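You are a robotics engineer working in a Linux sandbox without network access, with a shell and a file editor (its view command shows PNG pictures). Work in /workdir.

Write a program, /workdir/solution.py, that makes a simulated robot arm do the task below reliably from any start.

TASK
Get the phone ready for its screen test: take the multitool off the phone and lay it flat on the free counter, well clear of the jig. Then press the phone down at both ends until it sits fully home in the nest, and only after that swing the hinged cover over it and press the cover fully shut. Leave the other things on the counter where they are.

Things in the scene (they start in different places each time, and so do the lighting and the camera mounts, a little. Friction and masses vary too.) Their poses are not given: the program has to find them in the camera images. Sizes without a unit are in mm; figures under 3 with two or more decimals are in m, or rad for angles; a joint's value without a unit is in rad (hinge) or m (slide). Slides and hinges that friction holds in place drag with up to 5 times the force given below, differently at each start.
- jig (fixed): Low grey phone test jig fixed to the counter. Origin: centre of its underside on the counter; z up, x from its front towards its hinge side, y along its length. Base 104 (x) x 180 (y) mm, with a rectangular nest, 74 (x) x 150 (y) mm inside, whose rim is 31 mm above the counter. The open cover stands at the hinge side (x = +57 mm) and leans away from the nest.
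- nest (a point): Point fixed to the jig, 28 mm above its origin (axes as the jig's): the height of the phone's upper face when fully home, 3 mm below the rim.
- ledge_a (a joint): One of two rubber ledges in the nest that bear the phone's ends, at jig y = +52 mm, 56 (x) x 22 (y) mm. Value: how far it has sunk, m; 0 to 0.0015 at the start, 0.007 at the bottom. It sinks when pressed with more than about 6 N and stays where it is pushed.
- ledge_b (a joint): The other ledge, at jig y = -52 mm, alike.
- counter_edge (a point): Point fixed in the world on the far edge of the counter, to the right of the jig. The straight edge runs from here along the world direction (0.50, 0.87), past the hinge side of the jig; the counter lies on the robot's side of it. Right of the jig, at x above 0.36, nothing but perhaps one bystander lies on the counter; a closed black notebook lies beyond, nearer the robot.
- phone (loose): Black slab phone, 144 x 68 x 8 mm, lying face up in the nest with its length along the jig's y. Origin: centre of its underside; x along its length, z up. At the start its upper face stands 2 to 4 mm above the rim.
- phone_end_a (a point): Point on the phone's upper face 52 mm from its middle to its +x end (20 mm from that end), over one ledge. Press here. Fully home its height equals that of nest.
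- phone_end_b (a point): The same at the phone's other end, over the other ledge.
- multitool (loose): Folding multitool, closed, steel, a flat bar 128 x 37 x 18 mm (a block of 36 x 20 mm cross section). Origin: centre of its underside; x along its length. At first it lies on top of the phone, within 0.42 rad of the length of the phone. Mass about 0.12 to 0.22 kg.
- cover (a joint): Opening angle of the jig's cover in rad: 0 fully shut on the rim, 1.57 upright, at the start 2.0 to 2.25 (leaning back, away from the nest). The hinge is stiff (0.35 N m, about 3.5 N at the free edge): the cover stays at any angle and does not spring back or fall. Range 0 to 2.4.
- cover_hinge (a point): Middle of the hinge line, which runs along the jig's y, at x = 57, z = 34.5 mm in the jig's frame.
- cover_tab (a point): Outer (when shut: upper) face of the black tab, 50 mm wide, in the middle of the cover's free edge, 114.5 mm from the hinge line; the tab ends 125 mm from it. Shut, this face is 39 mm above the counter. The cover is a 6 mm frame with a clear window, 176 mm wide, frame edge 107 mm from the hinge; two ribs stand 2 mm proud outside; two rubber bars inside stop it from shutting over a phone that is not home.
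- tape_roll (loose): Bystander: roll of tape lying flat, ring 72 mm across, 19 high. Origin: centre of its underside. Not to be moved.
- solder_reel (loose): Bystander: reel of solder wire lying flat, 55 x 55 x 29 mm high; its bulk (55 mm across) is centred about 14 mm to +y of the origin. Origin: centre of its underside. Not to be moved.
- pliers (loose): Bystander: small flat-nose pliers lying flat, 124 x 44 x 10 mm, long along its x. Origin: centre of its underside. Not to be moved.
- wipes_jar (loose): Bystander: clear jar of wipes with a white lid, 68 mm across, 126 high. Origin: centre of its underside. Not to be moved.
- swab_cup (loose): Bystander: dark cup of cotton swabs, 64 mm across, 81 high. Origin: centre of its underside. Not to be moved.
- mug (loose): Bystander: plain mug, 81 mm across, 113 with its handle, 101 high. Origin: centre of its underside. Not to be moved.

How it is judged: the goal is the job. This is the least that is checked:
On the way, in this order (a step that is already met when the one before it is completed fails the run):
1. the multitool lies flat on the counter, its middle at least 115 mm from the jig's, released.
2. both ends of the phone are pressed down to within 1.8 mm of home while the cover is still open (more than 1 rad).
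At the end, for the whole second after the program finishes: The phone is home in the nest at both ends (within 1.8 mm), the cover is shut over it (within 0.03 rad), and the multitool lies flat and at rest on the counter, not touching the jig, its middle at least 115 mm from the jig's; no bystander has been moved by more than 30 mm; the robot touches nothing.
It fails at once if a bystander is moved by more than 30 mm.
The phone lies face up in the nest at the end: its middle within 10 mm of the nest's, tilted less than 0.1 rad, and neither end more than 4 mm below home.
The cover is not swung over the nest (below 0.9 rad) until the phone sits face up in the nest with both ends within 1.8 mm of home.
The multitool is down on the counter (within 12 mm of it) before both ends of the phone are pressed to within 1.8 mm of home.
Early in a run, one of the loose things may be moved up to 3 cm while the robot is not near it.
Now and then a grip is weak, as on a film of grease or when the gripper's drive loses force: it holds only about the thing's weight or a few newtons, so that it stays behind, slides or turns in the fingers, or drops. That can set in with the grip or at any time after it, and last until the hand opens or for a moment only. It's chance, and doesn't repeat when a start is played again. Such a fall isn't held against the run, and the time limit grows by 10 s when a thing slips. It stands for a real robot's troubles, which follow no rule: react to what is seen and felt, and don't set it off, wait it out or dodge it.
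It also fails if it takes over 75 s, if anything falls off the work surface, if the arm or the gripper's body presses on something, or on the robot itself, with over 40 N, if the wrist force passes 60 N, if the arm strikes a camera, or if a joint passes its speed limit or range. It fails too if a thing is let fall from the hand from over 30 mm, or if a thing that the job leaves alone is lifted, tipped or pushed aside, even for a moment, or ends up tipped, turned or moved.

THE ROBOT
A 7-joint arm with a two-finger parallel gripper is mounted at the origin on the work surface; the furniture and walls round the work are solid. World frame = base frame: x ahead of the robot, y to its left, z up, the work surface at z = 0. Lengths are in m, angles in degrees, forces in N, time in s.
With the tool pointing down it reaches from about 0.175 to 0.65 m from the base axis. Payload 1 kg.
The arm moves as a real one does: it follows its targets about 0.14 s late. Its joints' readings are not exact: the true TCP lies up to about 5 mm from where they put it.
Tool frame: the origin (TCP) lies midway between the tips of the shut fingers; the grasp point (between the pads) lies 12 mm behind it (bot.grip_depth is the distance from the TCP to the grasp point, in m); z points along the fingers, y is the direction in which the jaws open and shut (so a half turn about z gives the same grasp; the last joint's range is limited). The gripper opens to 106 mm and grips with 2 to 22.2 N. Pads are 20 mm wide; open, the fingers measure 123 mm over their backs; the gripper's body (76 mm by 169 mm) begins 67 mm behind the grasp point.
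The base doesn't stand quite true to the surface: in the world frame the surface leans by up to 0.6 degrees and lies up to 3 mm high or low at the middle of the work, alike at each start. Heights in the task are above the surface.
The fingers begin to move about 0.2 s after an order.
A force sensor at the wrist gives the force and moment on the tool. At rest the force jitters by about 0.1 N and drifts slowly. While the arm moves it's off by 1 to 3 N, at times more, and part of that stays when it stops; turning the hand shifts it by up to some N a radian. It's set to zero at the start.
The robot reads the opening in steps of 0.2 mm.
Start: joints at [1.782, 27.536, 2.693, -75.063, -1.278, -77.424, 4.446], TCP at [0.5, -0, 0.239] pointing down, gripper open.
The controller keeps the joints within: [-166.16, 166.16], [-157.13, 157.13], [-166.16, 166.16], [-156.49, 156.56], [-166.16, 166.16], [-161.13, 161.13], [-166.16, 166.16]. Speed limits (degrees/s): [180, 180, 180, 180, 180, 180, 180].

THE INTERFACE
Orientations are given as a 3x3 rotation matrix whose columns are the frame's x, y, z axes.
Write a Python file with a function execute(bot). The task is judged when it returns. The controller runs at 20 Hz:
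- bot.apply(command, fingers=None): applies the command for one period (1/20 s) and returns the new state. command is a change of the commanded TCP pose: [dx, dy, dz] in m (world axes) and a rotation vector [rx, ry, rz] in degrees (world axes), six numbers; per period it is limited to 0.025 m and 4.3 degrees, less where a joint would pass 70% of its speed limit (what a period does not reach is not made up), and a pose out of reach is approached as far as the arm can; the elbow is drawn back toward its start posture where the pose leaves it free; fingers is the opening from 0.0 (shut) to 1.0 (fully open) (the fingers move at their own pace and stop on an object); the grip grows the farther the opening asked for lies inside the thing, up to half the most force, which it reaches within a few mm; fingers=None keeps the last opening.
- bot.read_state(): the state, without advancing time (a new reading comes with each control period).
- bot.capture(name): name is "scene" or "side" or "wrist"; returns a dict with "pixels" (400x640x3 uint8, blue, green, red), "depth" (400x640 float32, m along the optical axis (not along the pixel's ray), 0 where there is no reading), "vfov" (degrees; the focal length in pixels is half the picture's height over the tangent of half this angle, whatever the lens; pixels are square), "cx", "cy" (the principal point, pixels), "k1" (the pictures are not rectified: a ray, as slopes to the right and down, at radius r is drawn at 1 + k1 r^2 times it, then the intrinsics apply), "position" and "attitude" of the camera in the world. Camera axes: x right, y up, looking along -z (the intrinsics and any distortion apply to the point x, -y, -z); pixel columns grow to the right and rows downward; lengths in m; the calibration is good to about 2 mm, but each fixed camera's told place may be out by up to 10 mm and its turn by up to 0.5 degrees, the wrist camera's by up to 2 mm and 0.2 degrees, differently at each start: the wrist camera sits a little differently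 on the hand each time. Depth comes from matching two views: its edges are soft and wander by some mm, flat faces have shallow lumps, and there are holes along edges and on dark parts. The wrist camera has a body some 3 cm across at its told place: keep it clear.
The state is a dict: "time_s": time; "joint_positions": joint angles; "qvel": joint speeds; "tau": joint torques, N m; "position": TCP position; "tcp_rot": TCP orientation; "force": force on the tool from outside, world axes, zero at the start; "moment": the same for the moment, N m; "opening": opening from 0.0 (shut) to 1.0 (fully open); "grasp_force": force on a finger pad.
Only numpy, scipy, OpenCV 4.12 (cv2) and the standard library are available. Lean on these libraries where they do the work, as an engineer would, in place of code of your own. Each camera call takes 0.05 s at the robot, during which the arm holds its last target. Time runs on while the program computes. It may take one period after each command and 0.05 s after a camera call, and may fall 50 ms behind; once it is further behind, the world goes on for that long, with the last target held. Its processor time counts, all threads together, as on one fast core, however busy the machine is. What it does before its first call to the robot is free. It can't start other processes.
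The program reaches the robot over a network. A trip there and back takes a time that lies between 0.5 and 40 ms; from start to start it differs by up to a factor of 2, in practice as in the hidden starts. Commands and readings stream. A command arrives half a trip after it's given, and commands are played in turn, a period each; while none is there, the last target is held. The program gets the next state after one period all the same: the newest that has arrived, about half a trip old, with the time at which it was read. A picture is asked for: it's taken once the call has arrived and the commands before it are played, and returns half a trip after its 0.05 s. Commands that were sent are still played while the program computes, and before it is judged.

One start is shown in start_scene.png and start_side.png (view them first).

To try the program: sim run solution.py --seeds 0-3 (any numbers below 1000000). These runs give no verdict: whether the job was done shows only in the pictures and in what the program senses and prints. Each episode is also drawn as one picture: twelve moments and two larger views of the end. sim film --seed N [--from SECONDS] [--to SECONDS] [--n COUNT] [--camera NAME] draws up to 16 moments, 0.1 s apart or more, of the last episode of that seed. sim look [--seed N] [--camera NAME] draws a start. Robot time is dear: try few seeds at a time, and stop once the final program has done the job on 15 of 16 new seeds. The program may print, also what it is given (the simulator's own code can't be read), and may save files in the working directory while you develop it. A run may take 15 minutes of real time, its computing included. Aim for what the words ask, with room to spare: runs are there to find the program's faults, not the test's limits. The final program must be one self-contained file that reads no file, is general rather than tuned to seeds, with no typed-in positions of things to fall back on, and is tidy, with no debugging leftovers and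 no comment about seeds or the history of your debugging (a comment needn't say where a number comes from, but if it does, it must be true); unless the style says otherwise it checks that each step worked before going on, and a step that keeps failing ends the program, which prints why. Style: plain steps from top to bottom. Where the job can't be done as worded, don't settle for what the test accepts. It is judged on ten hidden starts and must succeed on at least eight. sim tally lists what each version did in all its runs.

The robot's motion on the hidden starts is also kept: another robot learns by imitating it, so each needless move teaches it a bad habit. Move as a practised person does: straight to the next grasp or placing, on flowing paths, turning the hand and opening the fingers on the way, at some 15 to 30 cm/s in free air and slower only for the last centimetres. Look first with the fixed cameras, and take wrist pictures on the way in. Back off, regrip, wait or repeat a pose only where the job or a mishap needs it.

View /workdir/start_scene.png

View /workdir/start_side.png

```bash
cd /workdir; ls -la; sim --help; sim run --help; sim look --help; sim film --help; nproc; python3 -V
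```

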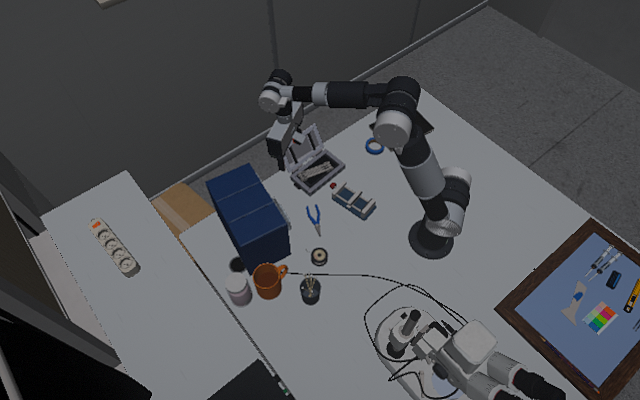

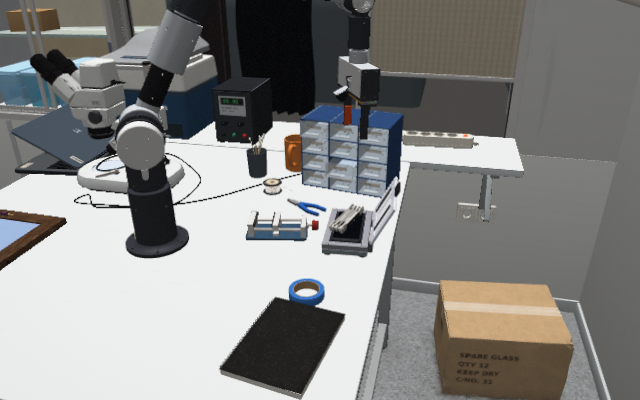

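```text
total 664
drwxr-xr-x  3 agent agent   4096 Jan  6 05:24 .
drwxr-xr-x 23 root  root    4096 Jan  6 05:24 ..
drwxr-xr-x  2 agent agent   4096 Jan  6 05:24 pics
-rw-r--r--  1 agent agent 348188 Jan  1  1970 start_scene.png
-rw-r--r--  1 agent agent 313580 Jan  1  1970 start_side.png
usage: sim [-h] {run,look,film,tally} ...

positional arguments:
  {run,look,film,tally}

options:
  -h, --help            show this help message and exit
usage: sim run [-h] [--seeds SEEDS] [--film] program

positional arguments:
  program

options:
  -h, --help     show this help message and exit
  --seeds SEEDS
  --film
usage: sim look [-h] [--seed SEED] [--camera CAMERA]

options:
  -h, --help       show this help message and exit
  --seed SEED
  --camera CAMERA
usage: sim film [-h] [--seed SEED] [--from START] [--to STOP] [--n N]
                [--camera CAMERA]

options:
  -h, --help       show this help message and exit
  --seed SEED
  --from START
  --to STOP
  --n N
  --camera CAMERA
4
Python 3.13.15
```

```bash
cd /workdir; mkdir -p d; cat > probe.py <<'E'
import numpy as np, pickle, time, os
def execute(bot):
    out={'s':bot.read_state()}
    for n in ('scene','side','wrist'):
        out[n]=bot.capture(n)
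        print(n,{k:v for k,v in out[n].items() if k not in('pixels','depth')})
    print(out['s'], bot.grip_depth, [a for a in dir(bot) if not a.startswith('_')])
    pickle.dump(out,open('/workdir/d/p%d.pkl'%(time.time()*1000),'wb'))
E
sim run probe.py --seeds 0-3; ls d pics
```

```text
seed 0: ran (1.51 s)
  peaks (forces smoothed over 0.04 s; joint_speed as a share of its limit): {'wrist_N': 0.22, 'joint_speed': 0.0}
  printed:
    scene {'vfov': 48.66530682755685, 'cx': 320.10812892919347, 'cy': 197.97161461500548, 'k1': 0.0274312456959793, 'position': array([0.10586316, 0.74362075, 1.29106345]), 'attitude': array([[-0.94849696,  0.25956031, -0.18160938],
           [-0.31634961, -0.8061738 ,  0.50000673],
           [-0.01662682,  0.53170692,  0.8467652 ]])}
    side {'vfov': 43.03298850125268, 'cx': 320.27522896892015, 'cy': 200.03719672727473, 'k1': -0.05087943474653218, 'position': array([ 0.06560477, -1.12964159,  0.60372288]), 'attitude': array([[ 0.95892396,  0.13589684, -0.24899173],
           [-0.28298519,  0.39764647, -0.87280964],
           [-0.01960139,  0.90741905,  0.41976953]])}
    wrist {'vfov': 67.77393100265374, 'cx': 318.4177795586981, 'cy': 196.28617363348124, 'k1': -0.03897736422516335, 'position': array([0.57913166, 0.02177709, 0.38686149]), 'attitude': array([[-6.52727695e-04,  9.55843130e-01,  2.93876648e-01],
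           [-9.99996054e-01,  1.79070382e-04, -2.80351747e-03],
           [-2.73234751e-03, -2.93877318e-01,  9.55839242e-01]])}
    {'time_s': 0.0, 'joint_positions': array([  1.77355114,  27.53801043,   2.766105  , -75.07072892,
            -1.13301074, -77.42182868,   4.44659377]), 'qvel': array([ 0.08143357, -0.07857248,  0.09457792,  0.01439453,  0.2800239 ,
            0.33741096,  0.0058472 ]), 'tau': array([ 1.02875051e-02, -2.06883755e+01, -1.19713591e+00,  8.15584500e+00,
           -5.91758641e-01, -3.54195047e-02,  3.52449800e-03]), 'position': array([0.49998698, 0.0012485 , 0.23831574]), 'tcp_rot': array([[ 9.99999862e-01,  4.68558139e-04, -2.36243658e-04],
           [ 4.69265799e-04, -9.99995377e-01,  3.00436428e-03],
           [-2.34834847e-04, -3.00447472e-03, -9.99995459e-01]]), 'force': array([0., 0., 0.]), 'moment': array([-0.0044577 , -0.00288341, -0.00670509]), 'grasp_force': 0.0, 'opening': 0.9998489711157259} 0.0115 ['PlanningError', 'apply', 'capture', 'grip_depth', 'read_state']
seed 1: ran (1.5 s)
  peaks (forces smoothed over 0.04 s; joint_speed as a share of its limit): {'wrist_N': 0.22, 'joint_speed': 0.0}
  printed:
    scene {'vfov': 48.66530682755685, 'cx': 320.10812892919347, 'cy': 197.97161461500548, 'k1': 0.0274312456959793, 'position': array([0.12377046, 0.76317461, 1.29000551]), 'attitude': array([[-0.92795374,  0.31082226, -0.20564866],
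           [-0.37257173, -0.78785508,  0.49038218],
           [-0.00959964,  0.53167086,  0.84689665]])}
    side {'vfov': 43.03298850125268, 'cx': 320.27522896892015, 'cy': 200.03719672727473, 'k1': -0.05087943474653218, 'position': array([ 0.0831759 , -1.1250793 ,  0.62749996]), 'attitude': array([[ 0.96283717,  0.12736308, -0.23816639],
           [-0.27001066,  0.43358076, -0.8597104 ],
           [-0.00623099,  0.89206859,  0.45185706]])}
    wrist {'vfov': 67.77393100265374, 'cx': 318.4177795586981, 'cy': 196.28617363348124, 'k1': -0.03897736422516335, 'position': array([0.5791316 , 0.02177769, 0.38685892]), 'attitude': array([[-6.52727695e-04,  9.55843130e-01,  2.93876648e-01],
           [-9.99996054e-01,  1.79070382e-04, -2.80351747e-03],
           [-2.73234751e-03, -2.93877318e-01,  9.55839242e-01]])}
    {'time_s': 0.0, 'joint_positions': array([  1.77365541,  27.53810599,   2.76595958, -75.07083271,
            -1.13298128, -77.42155287,   4.44638766]), 'qvel': array([ 0.10190228, -0.02658928,  0.36163198,  0.13548641,  0.29759438,
            0.23116238,  0.04594913]), 'tau': array([ 1.07972911e-02, -2.06845822e+01, -1.19531234e+00,  8.16036049e+00,
           -5.88379624e-01, -3.39626148e-02,  3.46510525e-03]), 'position': array([0.49998753, 0.00124848, 0.23831443]), 'tcp_rot': array([[ 9.99999861e-01,  4.71642741e-04, -2.34919374e-04],
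           [ 4.72346297e-04, -9.99995377e-01,  3.00388209e-03],
           [-2.33501529e-04, -3.00399264e-03, -9.99995461e-01]]), 'force': array([0., 0., 0.]), 'moment': array([ 0.00661665, -0.01513859,  0.0044789 ]), 'grasp_force': 0.0, 'opening': 0.9998489711157259} 0.0115 ['PlanningError', 'apply', 'capture', 'grip_depth', 'read_state']
seed 2: ran (1.51 s)
  peaks (forces smoothed over 0.04 s; joint_speed as a share of its limit): {'wrist_N': 0.22, 'joint_speed': 0.0}
  printed:
    scene {'vfov': 48.66530682755685, 'cx': 320.10812892919347, 'cy': 197.97161461500548, 'k1': 0.0274312456959793, 'position': array([0.09989256, 0.74654107, 1.29566059]), 'attitude': array([[-0.93183978,  0.30485513, -0.19681963],
           [-0.36282716, -0.79109878,  0.49246236],
           [-0.00557409,  0.53030753,  0.84778704]])}
    side {'vfov': 43.03298850125268, 'cx': 320.27522896892015, 'cy': 200.03719672727473, 'k1': -0.05087943474653218, 'position': array([ 0.08938326, -1.12766537,  0.62332509]), 'attitude': array([[ 0.96253063,  0.12070036, -0.24282959],
           [-0.2710055 ,  0.39669419, -0.87703463],
           [-0.00952931,  0.90998085,  0.41454077]])}
    wrist {'vfov': 67.77393100265374, 'cx': 318.4177795586981, 'cy': 196.28617363348124, 'k1': -0.03897736422516335, 'position': array([0.5791342 , 0.02174915, 0.38685838]), 'attitude': array([[-6.96321090e-04,  9.55843797e-01,  2.93874380e-01],
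           [-9.99996117e-01,  1.27436850e-04, -2.78393819e-03],
           [-2.69846047e-03, -2.93875177e-01,  9.55839996e-01]])}
    {'time_s': 0.0, 'joint_positions': array([  1.77379577,  27.53810956,   2.76602664, -75.07073864,
            -1.13309473, -77.42146921,   4.44645716]), 'qvel': array([ 0.30866424,  0.02925886,  0.29438657, -0.0876513 ,  0.28031498,
            0.15974091,  0.0026808 ]), 'tau': array([ 1.02190727e-02, -2.06880640e+01, -1.20098171e+00,  8.15580363e+00,
           -5.90719428e-01, -3.51620594e-02, -5.78547101e-04]), 'position': array([0.49998873, 0.00124972, 0.23831495]), 'tcp_rot': array([[ 9.99999861e-01,  4.74317062e-04, -2.31765424e-04],
           [ 4.75010865e-04, -9.99995379e-01,  3.00272850e-03],
           [-2.30340107e-04, -3.00283818e-03, -9.99995465e-01]]), 'force': array([0., 0., 0.]), 'moment': array([ 0.00166638,  0.00869361, -0.00473487]), 'grasp_force': 0.0, 'opening': 0.9998489711157259} 0.0115 ['PlanningError', 'apply', 'capture', 'grip_depth', 'read_state']
seed 3: ran (1.48 s)
  peaks (forces smoothed over 0.04 s; joint_speed as a share of its limit): {'wrist_N': 0.22, 'joint_speed': 0.0}
  printed:
    scene {'vfov': 48.66530682755685, 'cx': 320.10812892919347, 'cy': 197.97161461500548, 'k1': 0.0274312456959793, 'position': array([0.11072335, 0.75911797, 1.30027741]), 'attitude': array([[-0.92583943,  0.32260416, -0.19684489],
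           [-0.37786966, -0.78197683,  0.49570833],
           [ 0.00598943,  0.53332803,  0.84588731]])}
    side {'vfov': 43.03298850125268, 'cx': 320.27522896892015, 'cy': 200.03719672727473, 'k1': -0.05087943474653218, 'position': array([ 0.06504216, -1.1283345 ,  0.62059383]), 'attitude': array([[ 0.96261313,  0.08797836, -0.25619479],
           [-0.26878477,  0.42763282, -0.86306716],
           [ 0.03362607,  0.89966104,  0.43529221]])}
    wrist {'vfov': 67.77393100265374, 'cx': 318.4177795586981, 'cy': 196.28617363348124, 'k1': -0.03897736422516335, 'position': array([0.57913387, 0.02185992, 0.38685381]), 'attitude': array([[-5.30937945e-04,  9.55842387e-01,  2.93879312e-01],
           [-9.99995864e-01,  3.23204609e-04, -2.85786845e-03],
           [-2.82665495e-03, -2.93879614e-01,  9.55838262e-01]])}
    {'time_s': 0.0, 'joint_positions': array([  1.77369463,  27.5380908 ,   2.7659225 , -75.07075049,
            -1.13284094, -77.42160781,   4.44649004]), 'qvel': array([ 0.23559947,  0.0568845 ,  0.18287931, -0.05506082,  0.21250008,
            0.03974574, -0.01557296]), 'tau': array([ 1.40702529e-02, -2.06864441e+01, -1.19900127e+00,  8.15233939e+00,
           -5.90818047e-01, -3.29603374e-02,  4.25678152e-03]), 'position': array([0.49998766, 0.00124926, 0.23831494]), 'tcp_rot': array([[ 9.99999862e-01,  4.69405721e-04, -2.34357043e-04],
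           [ 4.70108092e-04, -9.99995371e-01,  3.00600550e-03],
           [-2.32944922e-04, -3.00611526e-03, -9.99995454e-01]]), 'force': array([0., 0., 0.]), 'moment': array([-0.00440367, -0.00612189, -0.00936144]), 'grasp_force': 0.0, 'opening': 0.9998489711157259} 0.0115 ['PlanningError', 'apply', 'capture', 'grip_depth', 'read_state']
4 run
d:
p1799213261244.pkl
p1799213261249.pkl
p1799213261253.pkl
p1799213261272.pkl

pics:
```

```bash
cd /workdir; cat > v.py <<'E'
import pickle,glob,cv2,numpy as np
rows=[]
for f in sorted(glob.glob('d/p*.pkl')):
    o=pickle.load(open(f,'rb')); print(f,o['scene']['position'])
    d=o['wrist']['depth']
    dc=cv2.applyColorMap(np.clip((d-0.25)/0.25*255,0,255).astype('u1'),cv2.COLORMAP_TURBO); dc[d==0]=0
    rows.append(np.hstack([o['wrist']['pixels'],dc,o['side']['pixels']]))
cv2.imwrite('a.png',np.vstack(rows))
E
python3 v.py; python3 -c "import matplotlib"
```

View /workdir/a.png

```text
d/p1799213261244.pkl [0.09989256 0.74654107 1.29566059]
d/p1799213261249.pkl [0.11072335 0.75911797 1.30027741]
d/p1799213261253.pkl [0.10586316 0.74362075 1.29106345]
d/p1799213261272.pkl [0.12377046 0.76317461 1.29000551]
Traceback (most recent call last):
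  File "<string>", line 1, in <module>
    import matplotlib
ModuleNotFoundError: No module named 'matplotlib'
```

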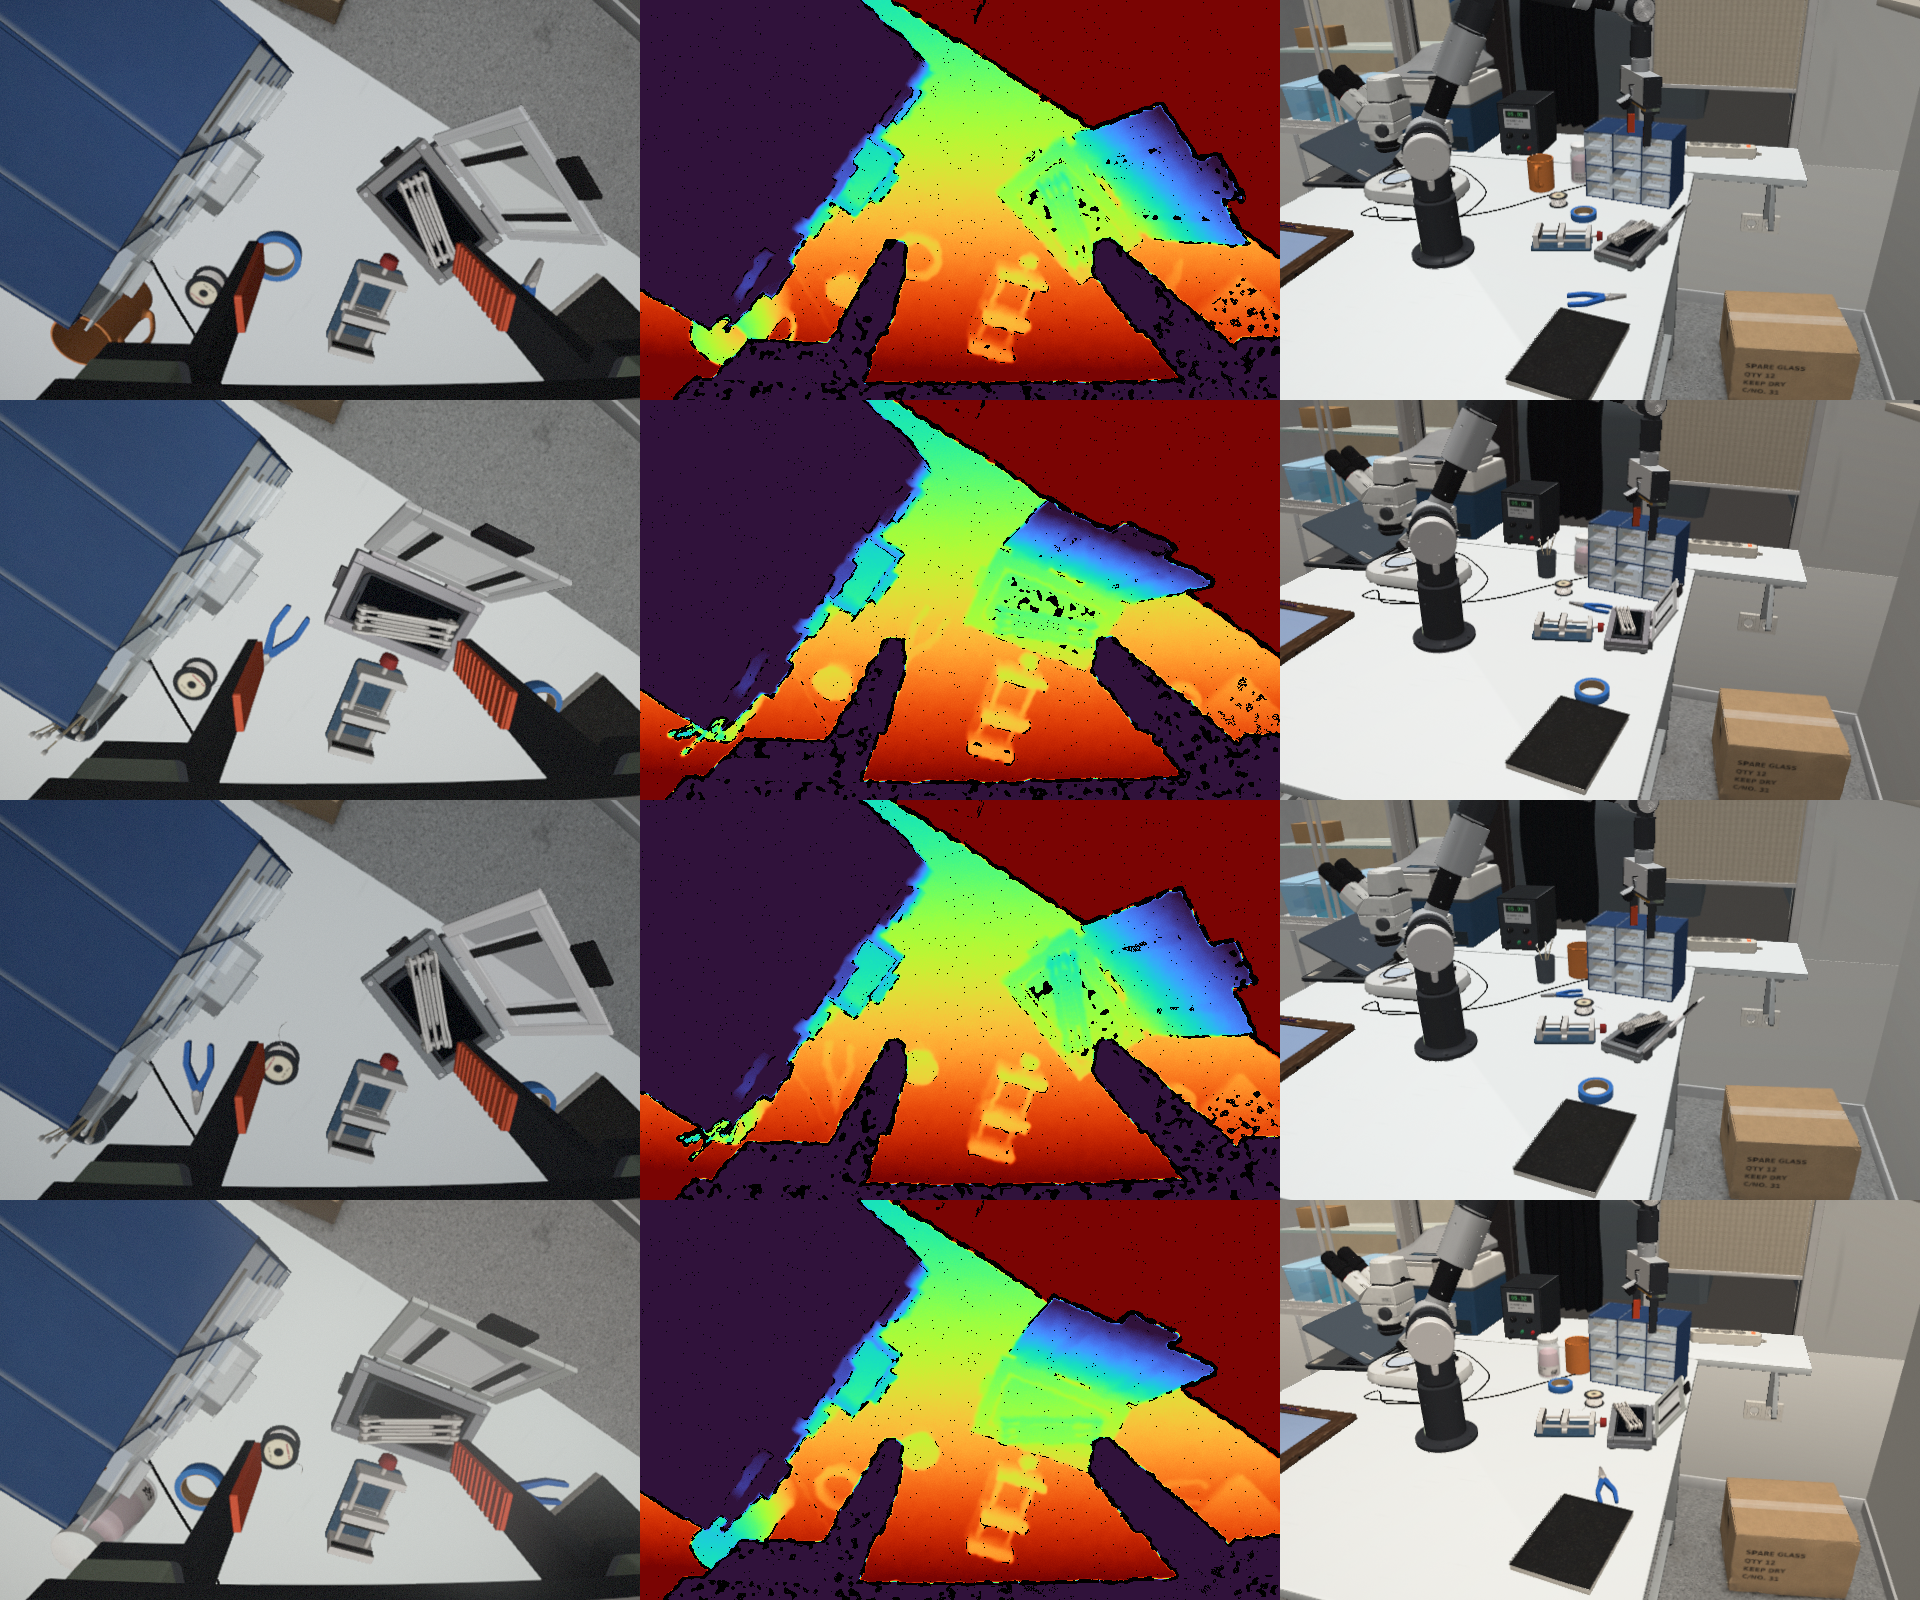

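```bash
cd /workdir; cat > u.py <<'E'
import pickle,glob,cv2,numpy as np
def cloud(c):
    h,w=c['depth'].shape; f=h/2/np.tan(np.radians(c['vfov'])/2)
    u,v=np.meshgrid(np.arange(w),np.arange(h))
    xd,yd=(u-c['cx'])/f,(v-c['cy'])/f; x,y=xd,yd
    for _ in range(5):
        s=1+c['k1']*(x*x+y*y); x,y=xd/s,yd/s
    d=c['depth']; P=np.stack([x*d,-y*d,-d],-1)@c['attitude'].T+c['position']
    return P,d>0
def top(c,x0=0.15,x1=0.7,y0=-0.5,y1=0.15,res=0.001,zmax=0.16,cm=0.06,r=1):
    P,ok=cloud(c); ok&=P[...,2]<zmax
    p=P[ok]; col=c['pixels'][ok]; o=np.argsort(p[:,2]); p=p[o]; col=col[o]
    H,W=int((x1-x0)/res),int((y1-y0)/res)
    i=((x1-p[:,0])/res).astype(int); j=((y1-p[:,1])/res).astype(int)
    im=np.zeros((H,W,3),'u1'); z=np.full((H,W),-1.)
    for a in range(-r,r+1):
      for b in range(-r,r+1):
        m=(i+a>=0)&(i+a<H)&(j+b>=0)&(j+b<W)
        m[m]=z[i[m]+a,j[m]+b]<p[m,2]-0.003
        im[i[m]+a,j[m]+b]=col[m]; z[i[m]+a,j[m]+b]=p[m,2]
    zc=cv2.applyColorMap(np.clip((z+0.01)/(cm+.01)*255,0,255).astype('u1'),cv2.COLORMAP_TURBO); zc[z<-0.03]=0
    return im,zc
E
cat > v.py <<'E'
from u import *
rows=[]
for f in sorted(glob.glob('d/p*.pkl'))[:3]:
    o=pickle.load(open(f,'rb'))
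    rows.append(np.hstack([top(o['wrist'])[1],top(o['side'],r=2)[1],top(o['scene'],r=2)[1]]))
cv2.imwrite('a.png',np.vstack(rows))
E
python3 v.py
```

View /workdir/a.png

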